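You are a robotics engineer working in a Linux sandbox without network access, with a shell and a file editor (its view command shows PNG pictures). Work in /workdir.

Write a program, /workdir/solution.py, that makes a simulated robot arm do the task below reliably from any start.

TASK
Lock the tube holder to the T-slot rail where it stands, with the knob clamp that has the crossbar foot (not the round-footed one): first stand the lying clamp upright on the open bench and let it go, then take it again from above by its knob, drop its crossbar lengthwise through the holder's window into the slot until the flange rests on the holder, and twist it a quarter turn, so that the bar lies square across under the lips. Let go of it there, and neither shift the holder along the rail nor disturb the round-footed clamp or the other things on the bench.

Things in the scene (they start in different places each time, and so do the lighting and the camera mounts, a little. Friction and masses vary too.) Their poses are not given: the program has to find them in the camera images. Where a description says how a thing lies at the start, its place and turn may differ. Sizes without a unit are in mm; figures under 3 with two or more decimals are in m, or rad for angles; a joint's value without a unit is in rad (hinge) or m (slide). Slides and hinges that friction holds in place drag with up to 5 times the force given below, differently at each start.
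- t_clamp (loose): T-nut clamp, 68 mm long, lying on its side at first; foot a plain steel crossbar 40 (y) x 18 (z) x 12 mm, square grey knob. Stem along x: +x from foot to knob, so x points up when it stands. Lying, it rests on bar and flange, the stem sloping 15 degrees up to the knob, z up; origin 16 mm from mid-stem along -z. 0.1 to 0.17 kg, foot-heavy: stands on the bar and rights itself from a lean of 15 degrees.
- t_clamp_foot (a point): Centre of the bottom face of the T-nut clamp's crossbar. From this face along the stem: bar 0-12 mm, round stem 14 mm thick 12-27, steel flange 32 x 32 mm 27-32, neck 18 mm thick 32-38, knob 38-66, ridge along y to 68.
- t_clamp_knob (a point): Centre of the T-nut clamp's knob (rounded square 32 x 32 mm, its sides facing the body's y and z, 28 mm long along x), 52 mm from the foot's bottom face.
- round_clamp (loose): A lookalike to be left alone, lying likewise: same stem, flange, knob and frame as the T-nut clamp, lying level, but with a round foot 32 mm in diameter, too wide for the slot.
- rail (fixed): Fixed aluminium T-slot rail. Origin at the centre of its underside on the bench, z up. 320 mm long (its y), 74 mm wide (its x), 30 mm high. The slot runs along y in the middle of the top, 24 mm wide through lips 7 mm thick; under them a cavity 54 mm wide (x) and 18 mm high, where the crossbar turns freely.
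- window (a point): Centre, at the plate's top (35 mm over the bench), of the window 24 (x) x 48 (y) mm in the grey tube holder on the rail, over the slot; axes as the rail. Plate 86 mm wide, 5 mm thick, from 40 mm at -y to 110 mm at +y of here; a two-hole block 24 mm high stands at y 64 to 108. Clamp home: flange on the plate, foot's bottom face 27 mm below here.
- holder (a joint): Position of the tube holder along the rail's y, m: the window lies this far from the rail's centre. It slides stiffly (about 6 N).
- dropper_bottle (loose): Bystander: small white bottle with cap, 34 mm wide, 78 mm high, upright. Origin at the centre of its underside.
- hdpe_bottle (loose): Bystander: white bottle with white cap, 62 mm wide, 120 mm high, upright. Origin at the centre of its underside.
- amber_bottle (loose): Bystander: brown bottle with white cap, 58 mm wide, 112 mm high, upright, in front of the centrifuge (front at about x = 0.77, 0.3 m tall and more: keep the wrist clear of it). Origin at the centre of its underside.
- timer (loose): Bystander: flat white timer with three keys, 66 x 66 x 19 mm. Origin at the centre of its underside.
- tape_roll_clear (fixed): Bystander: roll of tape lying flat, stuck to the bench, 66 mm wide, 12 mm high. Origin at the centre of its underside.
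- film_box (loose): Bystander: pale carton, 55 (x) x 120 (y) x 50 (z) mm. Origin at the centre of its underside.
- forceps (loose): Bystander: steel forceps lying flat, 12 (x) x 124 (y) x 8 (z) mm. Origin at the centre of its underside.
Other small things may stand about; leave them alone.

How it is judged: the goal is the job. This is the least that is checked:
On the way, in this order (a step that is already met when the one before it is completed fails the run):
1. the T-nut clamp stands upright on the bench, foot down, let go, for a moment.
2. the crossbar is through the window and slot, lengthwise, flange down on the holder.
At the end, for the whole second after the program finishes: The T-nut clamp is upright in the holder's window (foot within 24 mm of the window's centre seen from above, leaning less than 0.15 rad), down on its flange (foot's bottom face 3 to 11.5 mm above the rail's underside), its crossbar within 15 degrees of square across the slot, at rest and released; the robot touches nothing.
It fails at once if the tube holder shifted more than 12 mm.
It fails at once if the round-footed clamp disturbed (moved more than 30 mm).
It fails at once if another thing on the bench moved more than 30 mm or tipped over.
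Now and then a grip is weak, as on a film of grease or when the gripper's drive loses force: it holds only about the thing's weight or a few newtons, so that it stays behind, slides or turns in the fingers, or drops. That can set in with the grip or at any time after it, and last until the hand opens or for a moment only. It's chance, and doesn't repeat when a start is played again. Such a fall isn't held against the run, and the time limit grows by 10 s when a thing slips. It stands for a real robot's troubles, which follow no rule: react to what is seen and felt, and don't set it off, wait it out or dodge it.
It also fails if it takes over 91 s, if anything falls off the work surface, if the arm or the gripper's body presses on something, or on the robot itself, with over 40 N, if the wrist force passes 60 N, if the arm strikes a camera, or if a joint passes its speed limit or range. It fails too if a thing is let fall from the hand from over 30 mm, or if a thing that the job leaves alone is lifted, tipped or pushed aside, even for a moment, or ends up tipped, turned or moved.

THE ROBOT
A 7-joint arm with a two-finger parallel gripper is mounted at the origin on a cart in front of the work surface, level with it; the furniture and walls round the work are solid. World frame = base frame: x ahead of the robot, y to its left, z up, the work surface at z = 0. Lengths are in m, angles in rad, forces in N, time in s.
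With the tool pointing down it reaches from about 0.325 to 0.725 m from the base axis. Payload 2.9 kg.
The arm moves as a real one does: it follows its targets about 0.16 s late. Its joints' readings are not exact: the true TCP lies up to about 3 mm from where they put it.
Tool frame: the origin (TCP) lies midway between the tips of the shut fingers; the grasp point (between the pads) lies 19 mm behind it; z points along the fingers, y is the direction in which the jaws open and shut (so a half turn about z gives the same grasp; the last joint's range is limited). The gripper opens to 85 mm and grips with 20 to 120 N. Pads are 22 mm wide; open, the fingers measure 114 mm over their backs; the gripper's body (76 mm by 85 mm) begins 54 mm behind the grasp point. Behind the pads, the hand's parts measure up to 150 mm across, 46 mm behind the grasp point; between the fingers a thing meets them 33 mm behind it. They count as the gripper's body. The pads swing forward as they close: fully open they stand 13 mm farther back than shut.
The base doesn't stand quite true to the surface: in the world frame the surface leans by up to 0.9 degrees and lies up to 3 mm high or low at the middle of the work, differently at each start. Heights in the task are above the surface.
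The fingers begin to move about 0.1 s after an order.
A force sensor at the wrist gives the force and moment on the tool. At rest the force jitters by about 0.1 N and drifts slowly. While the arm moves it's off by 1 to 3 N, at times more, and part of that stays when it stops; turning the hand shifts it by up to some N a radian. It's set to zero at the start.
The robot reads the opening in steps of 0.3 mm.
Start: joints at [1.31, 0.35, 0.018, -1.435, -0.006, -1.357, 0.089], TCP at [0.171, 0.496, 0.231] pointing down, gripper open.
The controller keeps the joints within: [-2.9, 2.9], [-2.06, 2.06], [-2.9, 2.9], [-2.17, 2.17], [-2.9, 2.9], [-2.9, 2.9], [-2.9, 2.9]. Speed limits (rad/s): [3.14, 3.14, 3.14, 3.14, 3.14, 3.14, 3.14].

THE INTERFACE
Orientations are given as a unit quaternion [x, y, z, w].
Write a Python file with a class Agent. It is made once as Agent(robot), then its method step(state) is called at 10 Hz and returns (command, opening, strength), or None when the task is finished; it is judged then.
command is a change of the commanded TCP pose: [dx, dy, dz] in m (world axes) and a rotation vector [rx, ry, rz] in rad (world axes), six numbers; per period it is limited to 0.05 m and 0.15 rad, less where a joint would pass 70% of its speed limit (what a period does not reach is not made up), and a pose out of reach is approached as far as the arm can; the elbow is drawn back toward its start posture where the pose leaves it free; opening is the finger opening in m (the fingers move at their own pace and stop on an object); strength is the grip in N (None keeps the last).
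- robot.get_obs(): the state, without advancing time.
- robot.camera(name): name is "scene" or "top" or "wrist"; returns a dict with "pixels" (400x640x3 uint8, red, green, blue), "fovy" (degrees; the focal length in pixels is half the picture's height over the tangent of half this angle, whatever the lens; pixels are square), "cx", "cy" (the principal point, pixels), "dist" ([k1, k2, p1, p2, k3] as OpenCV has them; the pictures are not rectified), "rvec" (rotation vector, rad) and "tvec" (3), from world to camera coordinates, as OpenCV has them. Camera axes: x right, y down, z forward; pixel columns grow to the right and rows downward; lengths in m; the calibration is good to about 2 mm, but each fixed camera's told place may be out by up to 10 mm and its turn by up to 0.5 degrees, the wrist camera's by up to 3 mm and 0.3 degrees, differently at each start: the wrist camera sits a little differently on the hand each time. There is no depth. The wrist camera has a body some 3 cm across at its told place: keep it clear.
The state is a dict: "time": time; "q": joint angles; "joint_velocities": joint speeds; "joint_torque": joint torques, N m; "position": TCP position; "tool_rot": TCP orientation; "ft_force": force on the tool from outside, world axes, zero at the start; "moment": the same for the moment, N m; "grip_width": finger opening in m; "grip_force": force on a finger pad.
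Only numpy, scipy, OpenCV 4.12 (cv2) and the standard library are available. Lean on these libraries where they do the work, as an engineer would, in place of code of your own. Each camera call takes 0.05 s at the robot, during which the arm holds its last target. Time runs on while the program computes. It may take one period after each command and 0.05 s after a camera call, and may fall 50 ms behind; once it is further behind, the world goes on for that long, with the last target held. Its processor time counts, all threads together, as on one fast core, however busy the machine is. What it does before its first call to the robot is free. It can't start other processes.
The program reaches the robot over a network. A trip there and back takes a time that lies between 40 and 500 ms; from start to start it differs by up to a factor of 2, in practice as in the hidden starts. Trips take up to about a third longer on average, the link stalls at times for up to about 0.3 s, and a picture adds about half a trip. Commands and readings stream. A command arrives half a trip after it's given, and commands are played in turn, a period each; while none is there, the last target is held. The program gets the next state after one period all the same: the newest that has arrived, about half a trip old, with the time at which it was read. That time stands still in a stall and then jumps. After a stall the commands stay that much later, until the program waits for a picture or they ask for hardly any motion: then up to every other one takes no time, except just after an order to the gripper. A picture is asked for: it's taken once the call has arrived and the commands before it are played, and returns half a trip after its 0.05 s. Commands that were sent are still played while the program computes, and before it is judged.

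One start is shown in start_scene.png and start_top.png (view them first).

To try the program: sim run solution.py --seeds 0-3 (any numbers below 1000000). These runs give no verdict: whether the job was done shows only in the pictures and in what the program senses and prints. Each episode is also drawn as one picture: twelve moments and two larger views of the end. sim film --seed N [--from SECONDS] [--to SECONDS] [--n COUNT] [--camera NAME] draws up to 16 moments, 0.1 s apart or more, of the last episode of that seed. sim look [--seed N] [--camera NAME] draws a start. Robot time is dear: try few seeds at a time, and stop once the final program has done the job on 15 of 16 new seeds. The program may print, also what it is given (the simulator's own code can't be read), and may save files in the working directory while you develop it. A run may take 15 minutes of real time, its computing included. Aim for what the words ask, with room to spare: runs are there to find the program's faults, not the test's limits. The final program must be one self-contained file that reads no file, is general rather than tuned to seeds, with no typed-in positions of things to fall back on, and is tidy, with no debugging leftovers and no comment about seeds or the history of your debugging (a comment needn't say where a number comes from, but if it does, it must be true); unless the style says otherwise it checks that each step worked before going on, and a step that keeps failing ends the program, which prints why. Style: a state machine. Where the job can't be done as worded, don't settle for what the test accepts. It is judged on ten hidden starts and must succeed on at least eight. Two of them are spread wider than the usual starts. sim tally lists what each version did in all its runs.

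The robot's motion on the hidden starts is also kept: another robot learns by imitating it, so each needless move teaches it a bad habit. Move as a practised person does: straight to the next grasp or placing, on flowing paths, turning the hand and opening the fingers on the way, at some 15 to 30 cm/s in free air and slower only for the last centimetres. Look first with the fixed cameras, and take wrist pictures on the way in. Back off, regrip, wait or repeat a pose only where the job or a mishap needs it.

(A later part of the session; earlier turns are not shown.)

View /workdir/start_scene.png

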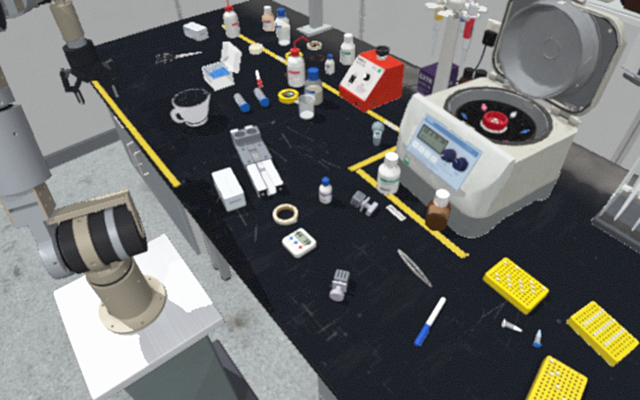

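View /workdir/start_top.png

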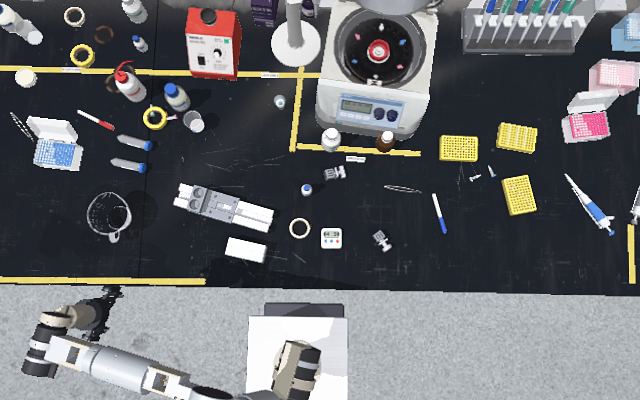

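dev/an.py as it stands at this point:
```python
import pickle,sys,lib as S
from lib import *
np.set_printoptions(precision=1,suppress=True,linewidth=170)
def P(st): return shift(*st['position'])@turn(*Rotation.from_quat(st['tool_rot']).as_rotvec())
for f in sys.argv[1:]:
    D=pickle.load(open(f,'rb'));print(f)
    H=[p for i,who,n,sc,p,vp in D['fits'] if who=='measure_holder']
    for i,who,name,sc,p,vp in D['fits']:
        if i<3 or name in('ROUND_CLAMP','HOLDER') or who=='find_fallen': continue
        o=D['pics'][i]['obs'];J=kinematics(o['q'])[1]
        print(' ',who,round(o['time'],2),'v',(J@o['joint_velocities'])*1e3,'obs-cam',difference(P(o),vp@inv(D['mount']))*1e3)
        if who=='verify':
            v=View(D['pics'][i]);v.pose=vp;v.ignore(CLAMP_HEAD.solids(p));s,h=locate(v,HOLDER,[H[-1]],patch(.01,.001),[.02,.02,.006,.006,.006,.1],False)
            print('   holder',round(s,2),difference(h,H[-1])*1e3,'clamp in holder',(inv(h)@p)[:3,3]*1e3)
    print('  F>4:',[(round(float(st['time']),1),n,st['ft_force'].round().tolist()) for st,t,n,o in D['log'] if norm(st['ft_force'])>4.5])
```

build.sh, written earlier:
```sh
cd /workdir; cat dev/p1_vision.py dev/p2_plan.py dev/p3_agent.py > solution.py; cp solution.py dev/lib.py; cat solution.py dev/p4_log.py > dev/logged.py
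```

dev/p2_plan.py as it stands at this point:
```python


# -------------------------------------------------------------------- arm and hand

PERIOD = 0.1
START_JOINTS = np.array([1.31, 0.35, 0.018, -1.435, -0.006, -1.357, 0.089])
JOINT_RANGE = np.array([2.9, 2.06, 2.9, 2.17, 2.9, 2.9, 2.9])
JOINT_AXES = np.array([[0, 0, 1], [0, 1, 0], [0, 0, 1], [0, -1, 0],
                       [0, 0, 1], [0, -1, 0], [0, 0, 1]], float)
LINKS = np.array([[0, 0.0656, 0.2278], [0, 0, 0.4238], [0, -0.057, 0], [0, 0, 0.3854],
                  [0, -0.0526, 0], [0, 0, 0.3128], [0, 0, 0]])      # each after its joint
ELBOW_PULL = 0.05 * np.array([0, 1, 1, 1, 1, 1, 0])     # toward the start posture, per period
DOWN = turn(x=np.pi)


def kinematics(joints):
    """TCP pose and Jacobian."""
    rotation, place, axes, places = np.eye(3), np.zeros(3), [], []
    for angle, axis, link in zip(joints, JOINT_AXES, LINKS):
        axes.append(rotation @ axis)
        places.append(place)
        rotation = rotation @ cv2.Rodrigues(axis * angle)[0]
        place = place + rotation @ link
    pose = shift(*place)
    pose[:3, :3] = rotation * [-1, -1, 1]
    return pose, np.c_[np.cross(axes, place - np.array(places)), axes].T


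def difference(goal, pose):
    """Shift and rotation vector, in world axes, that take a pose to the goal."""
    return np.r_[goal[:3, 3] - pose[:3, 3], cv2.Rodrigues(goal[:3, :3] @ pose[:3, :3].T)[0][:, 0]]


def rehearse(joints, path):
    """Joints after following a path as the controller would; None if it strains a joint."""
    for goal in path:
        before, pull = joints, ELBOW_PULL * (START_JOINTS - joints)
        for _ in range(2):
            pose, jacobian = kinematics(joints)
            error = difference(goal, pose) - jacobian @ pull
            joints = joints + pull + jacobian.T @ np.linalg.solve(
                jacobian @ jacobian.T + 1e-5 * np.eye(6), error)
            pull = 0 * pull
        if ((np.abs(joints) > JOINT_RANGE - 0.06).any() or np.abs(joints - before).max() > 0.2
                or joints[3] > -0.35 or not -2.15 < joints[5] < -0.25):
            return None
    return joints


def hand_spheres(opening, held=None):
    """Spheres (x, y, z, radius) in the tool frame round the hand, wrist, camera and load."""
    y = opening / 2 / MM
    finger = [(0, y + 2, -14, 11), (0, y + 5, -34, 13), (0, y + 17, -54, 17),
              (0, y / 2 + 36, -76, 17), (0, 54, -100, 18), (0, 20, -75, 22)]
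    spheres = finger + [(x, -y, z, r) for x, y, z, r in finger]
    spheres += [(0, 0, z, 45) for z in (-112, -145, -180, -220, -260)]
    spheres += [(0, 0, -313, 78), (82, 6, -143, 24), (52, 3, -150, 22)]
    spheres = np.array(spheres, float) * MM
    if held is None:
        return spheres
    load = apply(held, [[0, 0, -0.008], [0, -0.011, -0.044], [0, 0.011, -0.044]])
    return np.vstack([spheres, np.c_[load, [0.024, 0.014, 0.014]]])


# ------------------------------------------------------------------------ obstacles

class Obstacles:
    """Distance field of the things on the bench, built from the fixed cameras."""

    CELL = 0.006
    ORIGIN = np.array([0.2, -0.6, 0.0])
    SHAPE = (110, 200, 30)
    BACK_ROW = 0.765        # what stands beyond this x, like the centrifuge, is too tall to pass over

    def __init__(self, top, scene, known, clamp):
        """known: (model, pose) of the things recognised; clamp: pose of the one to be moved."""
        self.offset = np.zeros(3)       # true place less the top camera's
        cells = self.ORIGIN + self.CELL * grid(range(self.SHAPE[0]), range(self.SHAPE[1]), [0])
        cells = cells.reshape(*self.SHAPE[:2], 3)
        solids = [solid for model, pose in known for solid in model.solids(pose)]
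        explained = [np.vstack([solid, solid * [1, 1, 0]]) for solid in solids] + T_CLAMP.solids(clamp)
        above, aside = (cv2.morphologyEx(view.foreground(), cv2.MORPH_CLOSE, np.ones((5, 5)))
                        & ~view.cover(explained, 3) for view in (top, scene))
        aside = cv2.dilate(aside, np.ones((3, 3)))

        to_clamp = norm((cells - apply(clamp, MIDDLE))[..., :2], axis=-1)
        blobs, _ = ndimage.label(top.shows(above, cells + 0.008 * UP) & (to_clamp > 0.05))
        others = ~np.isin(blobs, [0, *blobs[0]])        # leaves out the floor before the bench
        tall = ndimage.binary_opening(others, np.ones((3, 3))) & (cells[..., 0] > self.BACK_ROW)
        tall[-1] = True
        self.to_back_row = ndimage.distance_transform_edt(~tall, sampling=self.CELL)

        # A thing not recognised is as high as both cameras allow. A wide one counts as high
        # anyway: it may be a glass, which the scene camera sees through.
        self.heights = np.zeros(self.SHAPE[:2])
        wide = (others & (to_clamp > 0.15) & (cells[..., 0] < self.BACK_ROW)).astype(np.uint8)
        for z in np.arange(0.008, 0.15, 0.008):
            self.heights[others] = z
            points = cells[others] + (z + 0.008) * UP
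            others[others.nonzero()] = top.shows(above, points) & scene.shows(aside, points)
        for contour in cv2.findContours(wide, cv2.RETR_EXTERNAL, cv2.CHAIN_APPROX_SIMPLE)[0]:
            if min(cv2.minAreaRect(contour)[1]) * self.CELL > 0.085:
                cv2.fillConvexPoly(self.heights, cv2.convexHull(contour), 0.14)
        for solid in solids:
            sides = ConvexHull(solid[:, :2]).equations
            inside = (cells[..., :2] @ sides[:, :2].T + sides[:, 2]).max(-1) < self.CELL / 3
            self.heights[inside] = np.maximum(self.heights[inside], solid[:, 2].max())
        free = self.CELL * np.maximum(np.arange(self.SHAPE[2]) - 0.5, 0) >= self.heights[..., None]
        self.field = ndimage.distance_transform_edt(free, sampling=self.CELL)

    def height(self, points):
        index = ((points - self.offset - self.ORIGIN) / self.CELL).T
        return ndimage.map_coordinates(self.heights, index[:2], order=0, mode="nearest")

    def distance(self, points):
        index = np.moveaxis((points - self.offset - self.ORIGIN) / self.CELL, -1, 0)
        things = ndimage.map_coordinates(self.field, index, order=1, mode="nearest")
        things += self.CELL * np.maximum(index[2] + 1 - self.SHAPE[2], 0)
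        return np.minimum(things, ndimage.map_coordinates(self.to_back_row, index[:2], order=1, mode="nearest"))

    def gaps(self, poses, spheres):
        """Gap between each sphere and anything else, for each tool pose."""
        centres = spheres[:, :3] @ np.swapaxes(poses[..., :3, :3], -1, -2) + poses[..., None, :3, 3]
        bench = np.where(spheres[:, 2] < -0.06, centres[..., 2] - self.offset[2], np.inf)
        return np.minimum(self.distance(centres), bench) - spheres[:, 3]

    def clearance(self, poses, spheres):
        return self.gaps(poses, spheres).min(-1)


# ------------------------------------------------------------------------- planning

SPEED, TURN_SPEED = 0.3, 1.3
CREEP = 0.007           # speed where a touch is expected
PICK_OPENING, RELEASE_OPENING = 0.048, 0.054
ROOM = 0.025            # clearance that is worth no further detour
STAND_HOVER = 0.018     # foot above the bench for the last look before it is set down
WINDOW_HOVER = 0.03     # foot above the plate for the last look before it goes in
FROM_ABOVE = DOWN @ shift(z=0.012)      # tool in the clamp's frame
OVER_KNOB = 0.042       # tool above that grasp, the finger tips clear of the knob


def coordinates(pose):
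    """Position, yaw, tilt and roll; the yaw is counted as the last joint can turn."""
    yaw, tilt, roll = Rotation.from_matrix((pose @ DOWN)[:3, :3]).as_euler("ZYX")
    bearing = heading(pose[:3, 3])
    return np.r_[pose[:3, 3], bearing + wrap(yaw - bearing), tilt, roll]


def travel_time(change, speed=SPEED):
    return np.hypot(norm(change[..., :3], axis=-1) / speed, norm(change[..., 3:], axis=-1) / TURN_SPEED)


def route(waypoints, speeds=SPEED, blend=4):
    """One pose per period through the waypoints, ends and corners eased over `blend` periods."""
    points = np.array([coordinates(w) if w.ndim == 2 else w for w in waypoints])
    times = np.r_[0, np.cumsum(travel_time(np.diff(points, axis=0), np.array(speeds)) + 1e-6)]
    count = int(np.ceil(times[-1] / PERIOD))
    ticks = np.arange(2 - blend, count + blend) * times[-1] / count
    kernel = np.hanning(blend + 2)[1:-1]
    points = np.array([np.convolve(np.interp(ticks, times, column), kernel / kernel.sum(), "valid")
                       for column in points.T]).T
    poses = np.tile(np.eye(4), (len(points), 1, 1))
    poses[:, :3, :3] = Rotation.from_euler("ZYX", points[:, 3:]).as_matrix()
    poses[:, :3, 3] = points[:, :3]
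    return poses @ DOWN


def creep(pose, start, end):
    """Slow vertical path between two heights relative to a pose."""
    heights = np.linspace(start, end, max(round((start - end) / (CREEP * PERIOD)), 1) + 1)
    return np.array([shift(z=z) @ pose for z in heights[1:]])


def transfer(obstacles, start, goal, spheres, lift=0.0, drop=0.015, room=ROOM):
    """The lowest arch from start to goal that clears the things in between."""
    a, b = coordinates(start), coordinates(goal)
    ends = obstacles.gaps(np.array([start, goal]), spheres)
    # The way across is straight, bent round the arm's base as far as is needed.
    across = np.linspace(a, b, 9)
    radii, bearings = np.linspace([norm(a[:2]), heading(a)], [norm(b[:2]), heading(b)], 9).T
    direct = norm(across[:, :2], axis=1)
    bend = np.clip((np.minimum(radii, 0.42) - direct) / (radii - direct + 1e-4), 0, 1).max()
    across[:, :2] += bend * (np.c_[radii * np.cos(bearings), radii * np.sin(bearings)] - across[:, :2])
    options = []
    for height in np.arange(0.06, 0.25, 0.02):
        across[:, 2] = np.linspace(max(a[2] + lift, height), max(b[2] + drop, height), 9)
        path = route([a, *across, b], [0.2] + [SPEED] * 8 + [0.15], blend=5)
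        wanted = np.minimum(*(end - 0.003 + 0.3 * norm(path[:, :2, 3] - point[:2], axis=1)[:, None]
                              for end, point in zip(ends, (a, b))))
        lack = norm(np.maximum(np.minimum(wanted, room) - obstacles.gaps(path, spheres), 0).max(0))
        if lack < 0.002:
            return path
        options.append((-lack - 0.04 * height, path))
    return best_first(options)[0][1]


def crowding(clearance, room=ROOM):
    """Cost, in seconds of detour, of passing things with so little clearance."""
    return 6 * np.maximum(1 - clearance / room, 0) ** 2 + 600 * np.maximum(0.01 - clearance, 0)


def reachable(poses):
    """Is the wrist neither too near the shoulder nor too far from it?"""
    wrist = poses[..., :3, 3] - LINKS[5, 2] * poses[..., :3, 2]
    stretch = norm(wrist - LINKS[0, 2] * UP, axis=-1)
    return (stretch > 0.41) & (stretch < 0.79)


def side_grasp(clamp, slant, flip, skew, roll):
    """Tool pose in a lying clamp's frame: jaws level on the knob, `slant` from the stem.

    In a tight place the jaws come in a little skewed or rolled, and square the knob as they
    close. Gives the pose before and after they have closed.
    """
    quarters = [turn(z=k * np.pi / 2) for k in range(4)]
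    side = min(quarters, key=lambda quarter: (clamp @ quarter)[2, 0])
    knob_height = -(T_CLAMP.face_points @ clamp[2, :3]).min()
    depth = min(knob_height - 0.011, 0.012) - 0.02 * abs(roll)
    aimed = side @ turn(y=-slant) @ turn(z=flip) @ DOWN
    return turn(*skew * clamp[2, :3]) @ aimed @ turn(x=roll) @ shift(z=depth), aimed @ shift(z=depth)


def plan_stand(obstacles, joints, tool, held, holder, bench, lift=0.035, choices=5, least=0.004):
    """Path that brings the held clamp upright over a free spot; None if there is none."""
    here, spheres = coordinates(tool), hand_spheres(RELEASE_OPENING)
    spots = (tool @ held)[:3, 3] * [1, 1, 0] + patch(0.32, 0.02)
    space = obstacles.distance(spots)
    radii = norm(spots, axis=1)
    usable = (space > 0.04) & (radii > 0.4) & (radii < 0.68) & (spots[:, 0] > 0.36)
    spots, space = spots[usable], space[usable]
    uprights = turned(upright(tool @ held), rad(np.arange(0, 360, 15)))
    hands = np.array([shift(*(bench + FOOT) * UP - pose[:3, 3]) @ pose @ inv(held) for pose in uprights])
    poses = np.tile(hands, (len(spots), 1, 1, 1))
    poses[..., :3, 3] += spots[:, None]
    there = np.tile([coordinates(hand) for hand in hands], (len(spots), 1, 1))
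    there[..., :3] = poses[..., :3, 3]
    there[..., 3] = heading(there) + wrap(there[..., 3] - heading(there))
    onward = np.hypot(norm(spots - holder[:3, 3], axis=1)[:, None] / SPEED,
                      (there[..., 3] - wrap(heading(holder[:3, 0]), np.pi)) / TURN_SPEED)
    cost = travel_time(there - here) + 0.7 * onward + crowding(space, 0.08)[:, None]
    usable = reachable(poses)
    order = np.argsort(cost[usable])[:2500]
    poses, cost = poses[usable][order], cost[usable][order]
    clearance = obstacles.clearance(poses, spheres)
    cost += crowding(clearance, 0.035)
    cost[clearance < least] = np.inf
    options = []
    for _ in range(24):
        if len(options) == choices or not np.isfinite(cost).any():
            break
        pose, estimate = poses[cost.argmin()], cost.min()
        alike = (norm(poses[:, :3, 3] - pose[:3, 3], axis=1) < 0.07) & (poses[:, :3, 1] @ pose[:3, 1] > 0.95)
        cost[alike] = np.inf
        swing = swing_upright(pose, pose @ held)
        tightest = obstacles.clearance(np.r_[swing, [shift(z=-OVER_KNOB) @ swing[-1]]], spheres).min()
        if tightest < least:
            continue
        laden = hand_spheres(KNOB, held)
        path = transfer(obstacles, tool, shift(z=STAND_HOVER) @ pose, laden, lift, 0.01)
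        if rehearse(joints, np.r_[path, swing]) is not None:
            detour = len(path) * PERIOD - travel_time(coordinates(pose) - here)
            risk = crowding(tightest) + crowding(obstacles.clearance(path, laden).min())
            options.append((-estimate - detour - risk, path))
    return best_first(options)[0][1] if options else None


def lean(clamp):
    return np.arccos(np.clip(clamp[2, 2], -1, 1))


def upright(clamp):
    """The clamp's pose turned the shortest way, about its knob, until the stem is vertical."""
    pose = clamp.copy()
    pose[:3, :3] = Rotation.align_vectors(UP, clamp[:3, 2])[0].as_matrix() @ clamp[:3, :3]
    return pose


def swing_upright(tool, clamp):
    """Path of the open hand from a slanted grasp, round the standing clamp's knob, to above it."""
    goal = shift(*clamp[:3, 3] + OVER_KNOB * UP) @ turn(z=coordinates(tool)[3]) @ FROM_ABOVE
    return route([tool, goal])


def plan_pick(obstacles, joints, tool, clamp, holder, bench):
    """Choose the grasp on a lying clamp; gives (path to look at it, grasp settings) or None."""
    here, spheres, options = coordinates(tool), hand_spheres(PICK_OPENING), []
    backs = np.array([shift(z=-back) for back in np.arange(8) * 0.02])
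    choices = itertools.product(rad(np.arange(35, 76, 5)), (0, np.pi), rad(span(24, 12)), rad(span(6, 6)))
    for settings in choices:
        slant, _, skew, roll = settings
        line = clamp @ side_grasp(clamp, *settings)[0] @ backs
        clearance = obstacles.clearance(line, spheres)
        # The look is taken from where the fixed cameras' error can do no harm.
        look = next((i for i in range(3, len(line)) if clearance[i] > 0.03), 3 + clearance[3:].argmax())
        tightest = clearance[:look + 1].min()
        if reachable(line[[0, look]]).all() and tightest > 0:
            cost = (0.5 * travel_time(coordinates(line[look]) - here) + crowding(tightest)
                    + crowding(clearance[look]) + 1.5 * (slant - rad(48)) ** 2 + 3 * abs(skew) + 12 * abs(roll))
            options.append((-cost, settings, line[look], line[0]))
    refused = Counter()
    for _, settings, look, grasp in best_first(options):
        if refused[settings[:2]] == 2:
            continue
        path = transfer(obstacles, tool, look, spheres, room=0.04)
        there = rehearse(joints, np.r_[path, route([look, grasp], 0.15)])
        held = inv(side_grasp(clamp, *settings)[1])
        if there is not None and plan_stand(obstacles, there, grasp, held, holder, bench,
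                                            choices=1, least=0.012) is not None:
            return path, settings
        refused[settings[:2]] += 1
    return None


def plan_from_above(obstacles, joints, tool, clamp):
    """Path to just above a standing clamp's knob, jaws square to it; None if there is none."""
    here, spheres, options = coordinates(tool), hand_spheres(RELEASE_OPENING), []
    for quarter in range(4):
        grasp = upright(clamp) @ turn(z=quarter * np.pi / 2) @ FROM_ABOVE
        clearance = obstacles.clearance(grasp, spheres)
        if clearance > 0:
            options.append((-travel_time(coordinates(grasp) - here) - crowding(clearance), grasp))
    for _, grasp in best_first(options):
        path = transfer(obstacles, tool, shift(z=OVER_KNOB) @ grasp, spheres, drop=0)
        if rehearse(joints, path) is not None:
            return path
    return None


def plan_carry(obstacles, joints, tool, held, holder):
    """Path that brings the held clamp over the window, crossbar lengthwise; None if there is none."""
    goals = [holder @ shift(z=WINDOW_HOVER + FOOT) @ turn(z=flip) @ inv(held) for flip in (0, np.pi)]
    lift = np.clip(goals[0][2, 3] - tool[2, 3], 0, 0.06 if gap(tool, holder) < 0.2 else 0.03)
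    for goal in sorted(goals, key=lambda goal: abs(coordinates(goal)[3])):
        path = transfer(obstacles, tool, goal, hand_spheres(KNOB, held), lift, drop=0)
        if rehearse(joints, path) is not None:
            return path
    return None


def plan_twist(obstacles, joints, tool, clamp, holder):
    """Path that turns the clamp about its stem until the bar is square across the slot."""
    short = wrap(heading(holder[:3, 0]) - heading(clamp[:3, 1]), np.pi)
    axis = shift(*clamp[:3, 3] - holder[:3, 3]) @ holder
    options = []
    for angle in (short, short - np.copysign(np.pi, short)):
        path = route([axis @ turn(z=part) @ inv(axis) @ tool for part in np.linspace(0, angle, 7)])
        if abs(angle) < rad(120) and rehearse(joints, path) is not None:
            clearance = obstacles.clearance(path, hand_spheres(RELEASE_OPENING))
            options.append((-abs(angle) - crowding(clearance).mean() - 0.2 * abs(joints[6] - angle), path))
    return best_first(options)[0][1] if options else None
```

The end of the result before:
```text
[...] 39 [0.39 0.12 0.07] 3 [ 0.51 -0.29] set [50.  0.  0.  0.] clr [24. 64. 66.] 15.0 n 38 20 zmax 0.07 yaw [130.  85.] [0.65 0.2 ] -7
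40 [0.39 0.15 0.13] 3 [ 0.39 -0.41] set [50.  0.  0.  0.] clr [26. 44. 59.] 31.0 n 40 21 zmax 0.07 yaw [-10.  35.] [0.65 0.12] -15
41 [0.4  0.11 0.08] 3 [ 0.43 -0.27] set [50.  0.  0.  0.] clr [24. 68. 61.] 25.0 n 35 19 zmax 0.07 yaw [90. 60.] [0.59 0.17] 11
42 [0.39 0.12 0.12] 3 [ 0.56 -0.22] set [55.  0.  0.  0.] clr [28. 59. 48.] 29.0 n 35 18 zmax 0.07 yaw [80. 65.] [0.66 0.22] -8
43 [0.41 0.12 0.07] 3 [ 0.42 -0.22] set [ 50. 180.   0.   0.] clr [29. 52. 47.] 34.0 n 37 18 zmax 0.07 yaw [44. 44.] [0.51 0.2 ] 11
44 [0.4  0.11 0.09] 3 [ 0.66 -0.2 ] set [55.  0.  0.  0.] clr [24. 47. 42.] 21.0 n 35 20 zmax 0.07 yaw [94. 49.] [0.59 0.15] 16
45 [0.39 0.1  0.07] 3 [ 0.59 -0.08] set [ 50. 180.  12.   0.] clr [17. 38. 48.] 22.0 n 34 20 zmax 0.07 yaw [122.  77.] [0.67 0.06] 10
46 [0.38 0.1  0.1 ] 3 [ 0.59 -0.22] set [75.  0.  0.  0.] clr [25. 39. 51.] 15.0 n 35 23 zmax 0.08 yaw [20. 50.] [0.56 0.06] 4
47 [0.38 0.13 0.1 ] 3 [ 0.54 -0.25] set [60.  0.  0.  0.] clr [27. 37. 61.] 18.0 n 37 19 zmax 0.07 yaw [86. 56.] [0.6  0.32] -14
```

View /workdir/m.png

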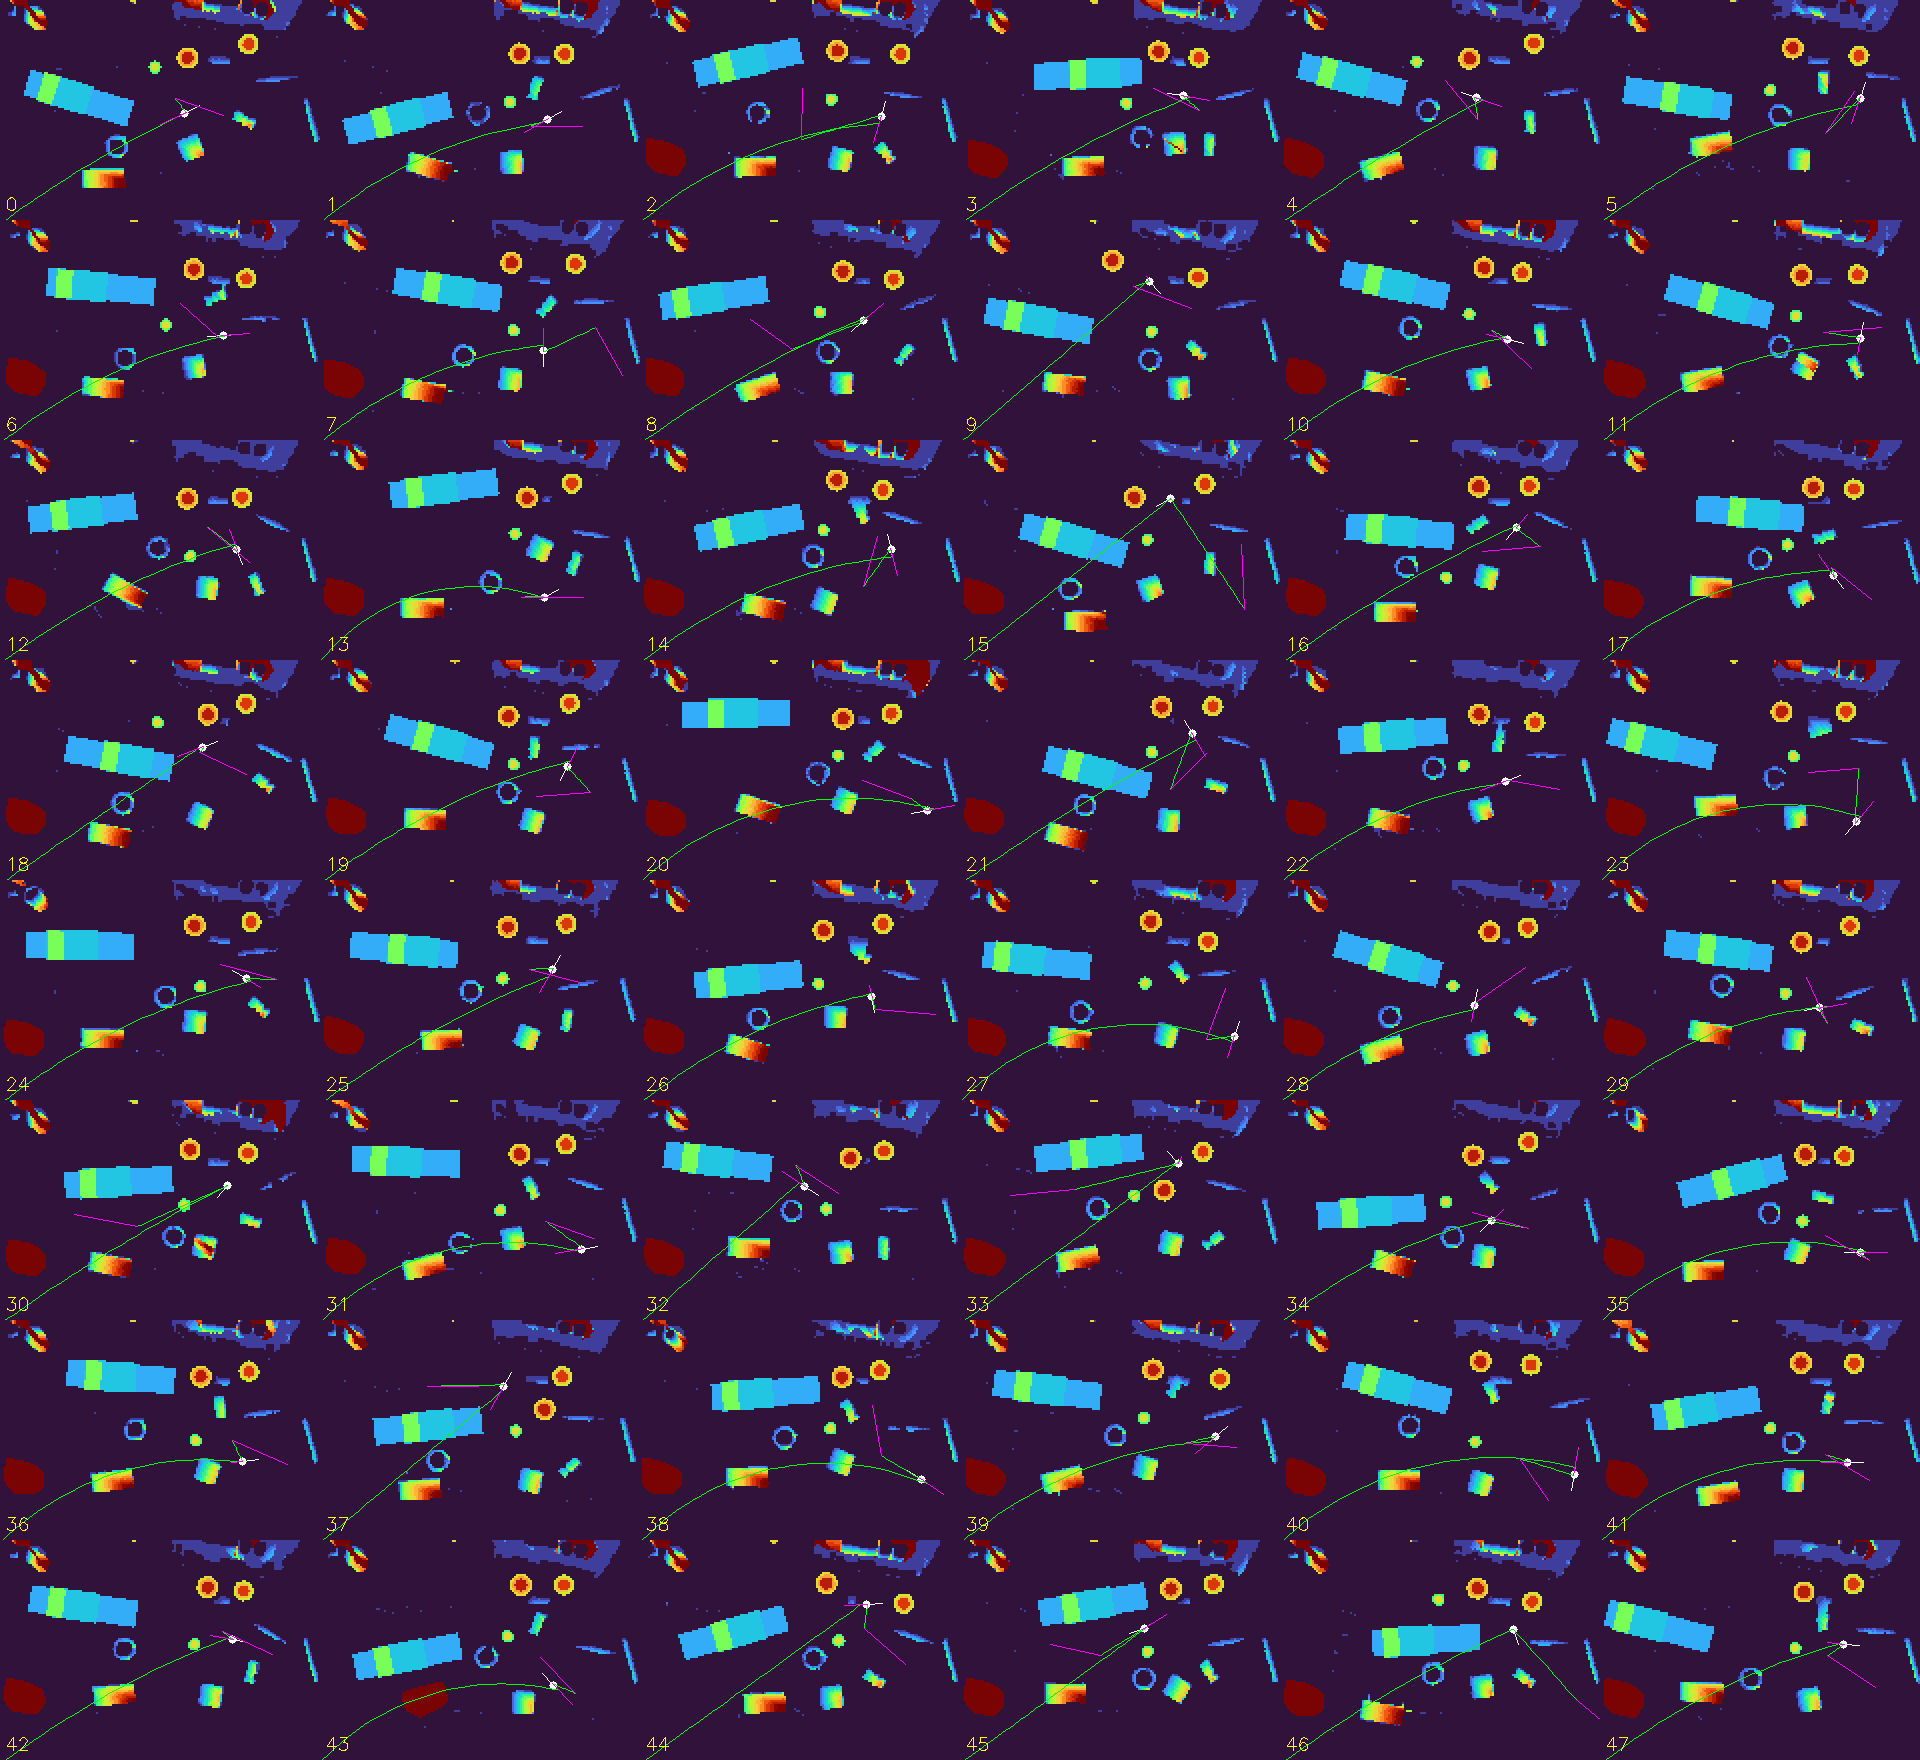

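```bash
cd /workdir; python3 - <<'E'
def rep(a,b):
    global s
    assert a in s,a
    s=s.replace(a,b)
s=open('dev/p2_plan.py').read()
rep("        others = ~np.isin(blobs, [0, *blobs[0]])        # leaves out the floor before the bench\n","""        scratches = np.flatnonzero(np.bincount(blobs.ravel()) < 5)
        others = ~np.isin(blobs, [0, *scratches, *blobs[0]])        # the first row is on the floor
""")
rep("(82, 6, -143, 24), (52, 3, -150, 22)","(82, 6, -143, 22), (52, 3, -150, 22)")
rep('''        clearance = obstacles.clearance(line, spheres)
''','''        gaps = obstacles.gaps(line, spheres)
        clearance = gaps.min(1)
''')
rep("look = next((i for i in range(3, len(line)) if clearance[i] > 0.03), 3 + clearance[3:].argmax())","look = 3 + np.minimum(gaps[3:], 0.03).sum(1).argmax()")
open('dev/p2_plan.py','w').write(s)
E
sh dev/build.sh; mkdir -p data/old; mv data/r*.pkl data/old; sim run dev/logged.py --seeds 15,33,21,32; sim tally|tail -2; python3 dev/an.py data/r*.pkl | grep -v obs-cam
```

```text
seed 15: ran (27.68 s, 1.11 s of it while the program computed)
  peaks (forces smoothed over 0.04 s; joint_speed as a share of its limit): {'wrist_N': 19.08, 'joint_speed': 0.43}
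  printed:
    0.0 approach [ 75.   0. -12.   0.]
        measure_lying T_CLAMP 0.80 [ 676.  -152.5   14.5] lean 75.6 bar 28.7
        as_round ROUND_CLAMP 0.45 [ 675.7 -151.1   10.3] lean 90.0 bar 29.2
    6.1 pick 
    8.1 turn_upright 
        measure_held T_CLAMP 0.56 [676.4  46.3  69.8] lean 3.0 bar 2.4
        held change [1.  0.2 0.8] [-0.5 -1.9 -2.4] at [  1.    0.2 -10. ]
    11.5 set_down 
        felt True foot [675.8  46.4  -4.7] bench -7.7 seat 0.5
        regrasp T_CLAMP 0.57 [677.5  49.2  45. ] lean 0.8 bar 3.0
    15.2 regrasp 
    16.9 carry 
    18.8 insert 
        measure_held T_CLAMP 0.70 [552.7 123.5 114.3] lean 0.8 bar 73.0
        held change [ 1.6 -0.1 -1.4] [-0.  -0.9  0.1] at [  1.6  -0.1 -13.4]
        measure_holder HOLDER 0.53 [545.6 125.9  33. ] lean 0.2 bar 73.8
        felt True foot [545.5 126.    4.2] bench -4.7 seat 6.0
    23.0 twist 
    24.8 verify 
        verify CLAMP_HEAD 0.84 [545.5 120.9  59.6] lean 1.8 bar 163.1
    Locked: the crossbar is 0.7 degrees from square
    25.8 end 
    /workdir/data/r1824041.pkl
seed 33: ran (40.47 s, 1.7 s of it while the program computed)
  peaks (forces smoothed over 0.04 s; joint_speed as a share of its limit): {'wrist_N': 23.36, 'joint_speed': 0.37}
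  printed:
    0.0 approach [70.  0. 24. -6.]
        measure_lying T_CLAMP 0.73 [ 664.8 -177.9   14.6] lean 74.8 bar -47.8
        as_round ROUND_CLAMP 0.39 [ 666.9 -177.1   17.4] lean 89.9 bar -46.1
    5.5 pick 
    9.3 s: the fingers stopped at 38 mm, not on the knob
    9.3 recover 
    10.9 approach [ 65.   0. -24.   6.]
        measure_lying T_CLAMP 0.65 [ 667.6 -178.4   11.9] lean 75.5 bar -45.0
        as_round ROUND_CLAMP 0.37 [ 672.5 -176.6    5.9] lean 90.0 bar -43.8
    12.6 pick 
    16.5 s: the fingers stopped at 41 mm, not on the knob
    16.5 recover 
    18.1 approach [65.  0. 24.  0.]
        measure_lying T_CLAMP 0.74 [ 670.5 -176.8   12.1] lean 75.1 bar -46.0
        as_round ROUND_CLAMP 0.40 [ 673.6 -173.9   10.8] lean 90.2 bar -48.1
    19.8 pick 
    23.6 s: the fingers stopped at 40 mm, not on the knob
    23.6 recover 
    25.1 approach [65.  0. 24.  0.]
        measure_lying T_CLAMP 0.69 [ 670.3 -175.5   12.8] lean 75.0 bar -44.8
        as_round ROUND_CLAMP 0.41 [ 673.5 -173.3   13.7] lean 90.1 bar -49.8
    26.3 pick 
    30.0 s: the fingers stopped at 37 mm, not on the knob
    30.0 recover 
    31.5 approach [ 65.   0. -24.   6.]
        measure_lying T_CLAMP 0.66 [ 667.4 -175.5   12.6] lean 75.0 bar -47.6
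        as_round ROUND_CLAMP 0.38 [ 672.9 -174.4    4.7] lean 90.0 bar -45.9
    33.2 pick 
    37.1 s: the fingers stopped at 38 mm, not on the knob
    37.1 recover 
    Giving up in approach: tried 5 times, last trouble: the fingers stopped at 38 mm, not on the knob
    38.7 end 
    /workdir/data/r1826459.pkl
seed 21: ran (23.17 s, 0.61 s of it while the program computed)
  peaks (forces smoothed over 0.04 s; joint_speed as a share of its limit): {'wrist_N': 22.63, 'joint_speed': 0.48}
  printed:
    0.0 approach [ 50. 180.   0.   0.]
        measure_lying T_CLAMP 0.81 [ 634.1 -224.8   19. ] lean 75.2 bar -59.7
        as_round ROUND_CLAMP 0.51 [ 636.9 -223.1   13.3] lean 89.9 bar -60.1
    4.8 pick 
    6.3 turn_upright 
        measure_held T_CLAMP 0.87 [ 476.8 -165.5   69.9] lean 2.2 bar -134.1
        held change [-0.5 -0.   0.4] [0.1 0.7 0.2] at [ -0.5  -0.  -10.6]
    8.6 set_down 
        felt True foot [ 473.7 -164.4    0.6] bench -3.2 seat 4.8
        regrasp T_CLAMP 0.85 [ 473.1 -164.    51.1] lean 0.7 bar -135.0
    11.4 regrasp 
    13.1 carry 
    14.8 insert 
        measure_held T_CLAMP 0.75 [511.9  56.7 115.2] lean 0.3 bar -104.4
        held change [-0.2  0.1  1. ] [ 0.  -0.3  0.1] at [ -0.2   0.1 -11. ]
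        measure_holder HOLDER 0.61 [510.   55.1  33.1] lean 0.4 bar 74.9
        felt True foot [509.8  55.    5.5] bench 0.6 seat 6.1
    18.8 twist 
    20.6 verify 
        verify CLAMP_HEAD 0.85 [513.1  59.6  59.6] lean 2.2 bar -16.0
    Locked: the crossbar is 1.0 degrees from square
    21.5 end 
    /workdir/data/r1822958.pkl
seed 32: ran (22.78 s, 0.68 s of it while the program computed)
  peaks (forces smoothed over 0.04 s; joint_speed as a share of its limit): {'wrist_N': 10.37, 'joint_speed': 0.51}
  printed:
    0.0 approach [50.  0.  0.  0.]
        measure_lying T_CLAMP 0.77 [591.  -18.4  18.9] lean 75.4 bar 144.0
        as_round ROUND_CLAMP 0.48 [588.3 -22.3  18.7] lean 89.9 bar 144.7
    4.1 pick 
    5.8 turn_upright 
        measure_held T_CLAMP 0.80 [647.9  -5.4  69. ] lean 2.0 bar 143.9
        held change [-0.4 -0.2  0.9] [0.3 0.4 0.6] at [ -0.4  -0.2 -10. ]
    7.7 set_down 
        felt True foot [651.1   2.   -1.2] bench -3.3 seat 4.8
        regrasp T_CLAMP 0.76 [648.4   2.5  49.7] lean 0.2 bar 142.8
    10.7 regrasp 
    12.3 carry 
    14.4 insert 
        measure_held T_CLAMP 0.78 [663.7 247.  119.1] lean 0.2 bar 84.0
        held change [ 0.3  0.1 -0.9] [-0.2  0.1  0.2] at [  0.3   0.1 -12.9]
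        measure_holder HOLDER 0.60 [664.9 246.1  34.2] lean 0.0 bar 83.0
        felt True foot [664.8 246.1   6.5] bench -1.2 seat 7.2
    18.4 twist 
    20.1 verify 
        verify CLAMP_HEAD 0.85 [665.2 243.1  61.2] lean 1.9 bar 172.1
    Locked: the crossbar is 0.9 degrees from square
    20.9 end 
    /workdir/data/r1824178.pkl
seed 15 drawn, picture: /workdir/pics/film_10_15.png
seed 21 drawn, picture: /workdir/pics/film_10_21.png
seed 32 drawn, picture: /workdir/pics/film_10_32.png
seed 33 drawn, picture: /workdir/pics/film_10_33.png
4 run
version 4, dev/logged.py: 4 runs, on seeds 15,21,32-33; peak wrist force 23 N, highest fall 0 mm, largest shift of a thing to be left alone 0 mm
The program as it stands hasn't run.
data/r1822958.pkl
   holder 0.61 [ 0.3 -0.2  0.3 -5.9  3.6  1.4] clamp in holder [ 1.3  5.  26.3]
  F>4: [(6.4, 'turn_upright', [-2.0, -0.0, 7.0]), (6.5, 'turn_upright', [-2.0, -1.0, 10.0]), (6.6, 'turn_upright', [-4.0, -0.0, 15.0]), (6.8, 'turn_upright', [-3.0, -2.0, -4.0]), (9.8, 'set_down', [2.0, -1.0, 6.0]), (9.8, 'set_down', [3.0, -1.0, 10.0]), (9.8, 'set_down', [3.0, -1.0, 10.0]), (10.0, 'set_down', [4.0, -1.0, 17.0]), (10.2, 'set_down', [5.0, -2.0, 22.0]), (10.3, 'set_down', [5.0, -2.0, 19.0]), (10.4, 'set_down', [5.0, -2.0, -6.0]), (13.1, 'carry', [-0.0, -0.0, 5.0]), (13.1, 'carry', [1.0, -1.0, 9.0]), (13.2, 'carry', [0.0, -1.0, 7.0]), (13.3, 'carry', [0.0, -1.0, 6.0]), (13.4, 'carry', [1.0, -1.0, 6.0]), (18.7, 'insert', [-1.0, -0.0, 7.0]), (18.8, 'twist', [-1.0, -0.0, 11.0]), (18.9, 'twist', [-2.0, 0.0, 16.0]), (19.0, 'twist', [-1.0, 0.0, 14.0]), (19.1, 'twist', [-1.0, 0.0, 13.0]), (19.2, 'twist', [-0.0, 0.0, 13.0]), (19.3, 'twist', [0.0, 0.0, 14.0]), (19.4, 'twist', [-0.0, -0.0, 14.0]), (19.5, 'twist', [0.0, 1.0, 12.0]), (19.6, 'twist', [1.0, 1.0, 12.0]), (19.7, 'twist', [1.0, 1.0, 12.0]), (19.8, 'twist', [1.0, 2.0, 12.0]), (19.9, 'twist', [2.0, 2.0, 11.0]), (20.0, 'twist', [2.0, 2.0, 11.0]), (20.1, 'twist', [2.0, 3.0, 11.0]), (20.2, 'twist',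 [1.0, 3.0, 12.0]), (20.3, 'twist', [2.0, 3.0, 12.0]), (20.4, 'twist', [1.0, 3.0, 12.0]), (20.5, 'twist', [1.0, 3.0, 12.0]), (20.6, 'verify', [1.0, 2.0, 12.0]), (20.7, 'verify', [1.0, 2.0, 12.0]), (20.8, 'verify', [2.0, 3.0, 11.0])]
data/r1824041.pkl
   holder 0.54 [ 0.6 -0.8  0.6  1.  -0.7 -6.3] clamp in holder [ 0.5 -4.1 26. ]
  F>4: [(8.0, 'pick', [-1.0, -1.0, 6.0]), (8.1, 'turn_upright', [-1.0, 0.0, 10.0]), (8.3, 'turn_upright', [-2.0, 0.0, 19.0]), (8.4, 'turn_upright', [-1.0, 0.0, 19.0]), (8.5, 'turn_upright', [-2.0, 0.0, 19.0]), (8.6, 'turn_upright', [-1.0, 0.0, 18.0]), (8.7, 'turn_upright', [-1.0, 0.0, 16.0]), (13.7, 'set_down', [-1.0, -1.0, 6.0]), (13.7, 'set_down', [-1.0, -1.0, 6.0]), (17.0, 'carry', [-0.0, 0.0, 12.0])]
data/r1824178.pkl
   holder 0.6 [-0.5 -1.   1.1 -3.8  0.2 -1.8] clamp in holder [ 1.  -2.1 25.9]
  F>4: [(5.8, 'turn_upright', [-1.0, -0.0, 6.0]), (6.0, 'turn_upright', [0.0, 0.0, 8.0]), (6.1, 'turn_upright', [1.0, 0.0, 9.0]), (6.1, 'turn_upright', [1.0, -0.0, 10.0]), (6.2, 'turn_upright', [1.0, -1.0, 9.0]), (9.3, 'set_down', [-1.0, -1.0, 7.0]), (9.4, 'set_down', [-1.0, -2.0, 10.0]), (9.5, 'set_down', [-1.0, -2.0, 9.0]), (9.6, 'set_down', [-1.0, -2.0, 10.0]), (9.7, 'set_down', [-7.0, -3.0, -3.0]), (12.4, 'carry', [-0.0, -0.0, 7.0]), (12.5, 'carry', [-0.0, -0.0, 6.0])]
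data/r1826459.pkl
  F>4: [(7.6, 'pick', [-1.0, -1.0, 10.0]), (7.7, 'pick', [-2.0, -1.0, 18.0]), (7.8, 'pick', [-3.0, -0.0, 22.0]), (8.0, 'pick', [-3.0, -0.0, 22.0]), (8.1, 'pick', [-3.0, -0.0, 22.0]), (8.1, 'pick', [-3.0, -0.0, 22.0]), (8.3, 'pick', [-3.0, -0.0, 22.0]), (8.4, 'pick', [-3.0, -0.0, 23.0]), (8.4, 'pick', [-3.0, -0.0, 23.0]), (8.6, 'pick', [-3.0, -0.0, 23.0]), (8.6, 'pick', [-3.0, -0.0, 22.0]), (8.7, 'pick', [-3.0, -0.0, 23.0]), (8.8, 'pick', [-3.0, -0.0, 23.0]), (8.9, 'pick', [-3.0, -0.0, 23.0]), (9.0, 'pick', [-3.0, -0.0, 23.0]), (9.2, 'pick', [-3.0, -0.0, 23.0]), (9.2, 'pick', [-3.0, -0.0, 23.0]), (9.3, 'recover', [-3.0, -0.0, 23.0]), (9.4, 'recover', [-4.0, -0.0, 23.0]), (9.6, 'recover', [-0.0, -1.0, 4.0]), (14.9, 'pick', [-1.0, -0.0, 6.0]), (15.0, 'pick', [-3.0, 0.0, 10.0]), (15.1, 'pick', [-3.0, 0.0, 10.0]), (15.2, 'pick', [-3.0, 0.0, 11.0]), (15.3, 'pick', [-3.0, 1.0, 11.0]), (15.4, 'pick', [-3.0, 1.0, 11.0]), (15.5, 'pick', [-3.0, 1.0, 12.0]), (15.6, 'pick', [-3.0, 1.0, 13.0]), (15.7, 'pick', [-4.0, 1.0, 15.0]), (15.7, 'pick', [-4.0, 1.0, 16.0]), (15.9, 'pick', [-5.0, 1.0, 18.0]), (15.9, 'pick', [-5.0, 1.0, 19.0]), (16.1, 'pick', [-5.0, 1.0, 20.0]), (16.2, 'pick', [-6.0, 2.0, 21.0]), (16.3, 'pick', [-6.0, 2.0, 22.0]), (16.4, 'pick', [-6.0, 1.0, 23.0]), (16.5, 'recover', [-6.0, 1.0, 22.0]), (16.6, 'recover', [-6.0, 1.0, 22.0]), (16.7, 'recover', [-6.0, 1.0, 22.0]), (16.8, 'recover', [-6.0, 2.0, 22.0]), (22.0, 'pick', [-1.0, -0.0, 8.0]), (22.0, 'pick', [-1.0, -1.0, 8.0]), (22.2, 'pick', [-1.0, -1.0, 9.0]), (22.2, 'pick', [-1.0, -1.0, 9.0]), (22.3, 'pick', [-0.0, -1.0, 9.0]), (22.5, 'pick', [-0.0, -1.0, 9.0]), (22.5, 'pick', [-0.0, -1.0, 9.0]), (22.6, 'pick', [-0.0, -1.0, 9.0]), (22.7, 'pick', [-0.0, -1.0, 10.0]), (22.8, 'pick', [-0.0, -1.0, 10.0]), (23.0, 'pick', [-0.0, -1.0, 11.0]), (23.1, 'pick', [-0.0, -1.0, 12.0]), (23.1, 'pick', [-0.0, -1.0, 12.0]), (23.2, 'pick', [-0.0, -1.0, 12.0]), (23.4, 'pick', [-1.0, -1.0, 12.0]), (23.4, 'pick', [-1.0, -1.0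, 12.0]), (23.5, 'pick', [-1.0, -1.0, 12.0]), (23.6, 'recover', [-1.0, -1.0, 12.0]), (23.7, 'recover', [-1.0, -1.0, 12.0]), (28.5, 'pick', [0.0, -1.0, 5.0]), (28.6, 'pick', [-0.0, -1.0, 5.0]), (28.7, 'pick', [-0.0, -1.0, 5.0]), (28.8, 'pick', [0.0, -1.0, 5.0]), (28.9, 'pick', [0.0, -1.0, 5.0]), (29.0, 'pick', [0.0, -1.0, 5.0]), (29.1, 'pick', [0.0, -1.0, 6.0]), (29.2, 'pick', [0.0, -1.0, 5.0]), (29.3, 'pick', [0.0, -1.0, 5.0]), (29.4, 'pick', [0.0, -1.0, 5.0]), (29.5, 'pick', [0.0, -1.0, 5.0]), (29.6, 'pick', [0.0, -1.0, 5.0]), (29.6, 'pick', [0.0, -1.0, 5.0]), (29.6, 'pick', [0.0, -1.0, 5.0]), (29.9, 'pick', [0.0, -1.0, 5.0]), (30.0, 'recover', [0.0, -1.0, 5.0]), (30.1, 'recover', [0.0, -1.0, 5.0]), (35.3, 'pick', [-1.0, -0.0, 5.0]), (35.4, 'pick', [-2.0, -1.0, 11.0]), (35.5, 'pick', [-3.0, -0.0, 12.0]), (35.6, 'pick', [-3.0, -0.0, 13.0]), (35.7, 'pick', [-3.0, 0.0, 13.0]), (35.8, 'pick', [-3.0, -0.0, 13.0]), (35.9, 'pick', [-4.0, -0.0, 14.0]), (36.0, 'pick', [-4.0, -0.0, 14.0]), (36.1, 'pick', [-4.0, -0.0, 15.0]), (36.2, 'pick', [-4.0, -0.0, 15.0]), (36.3, 'pick', [-4.0, 0.0, 15.0]), (36.4, 'pick', [-4.0, 0.0, 16.0]), (36.5, 'pick', [-4.0, 0.0, 16.0]), (36.6, 'pick', [-4.0, -0.0, 16.0]), (36.7, 'pick', [-5.0, 0.0, 17.0]), (36.8, 'pick', [-5.0, 0.0, 18.0]), (36.9, 'pick', [-5.0, 0.0, 19.0]), (37.0, 'pick', [-5.0, 1.0, 20.0]), (37.1, 'recover', [-6.0, 1.0, 21.0]), (37.2, 'recover', [-5.0, 1.0, 21.0])]
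```

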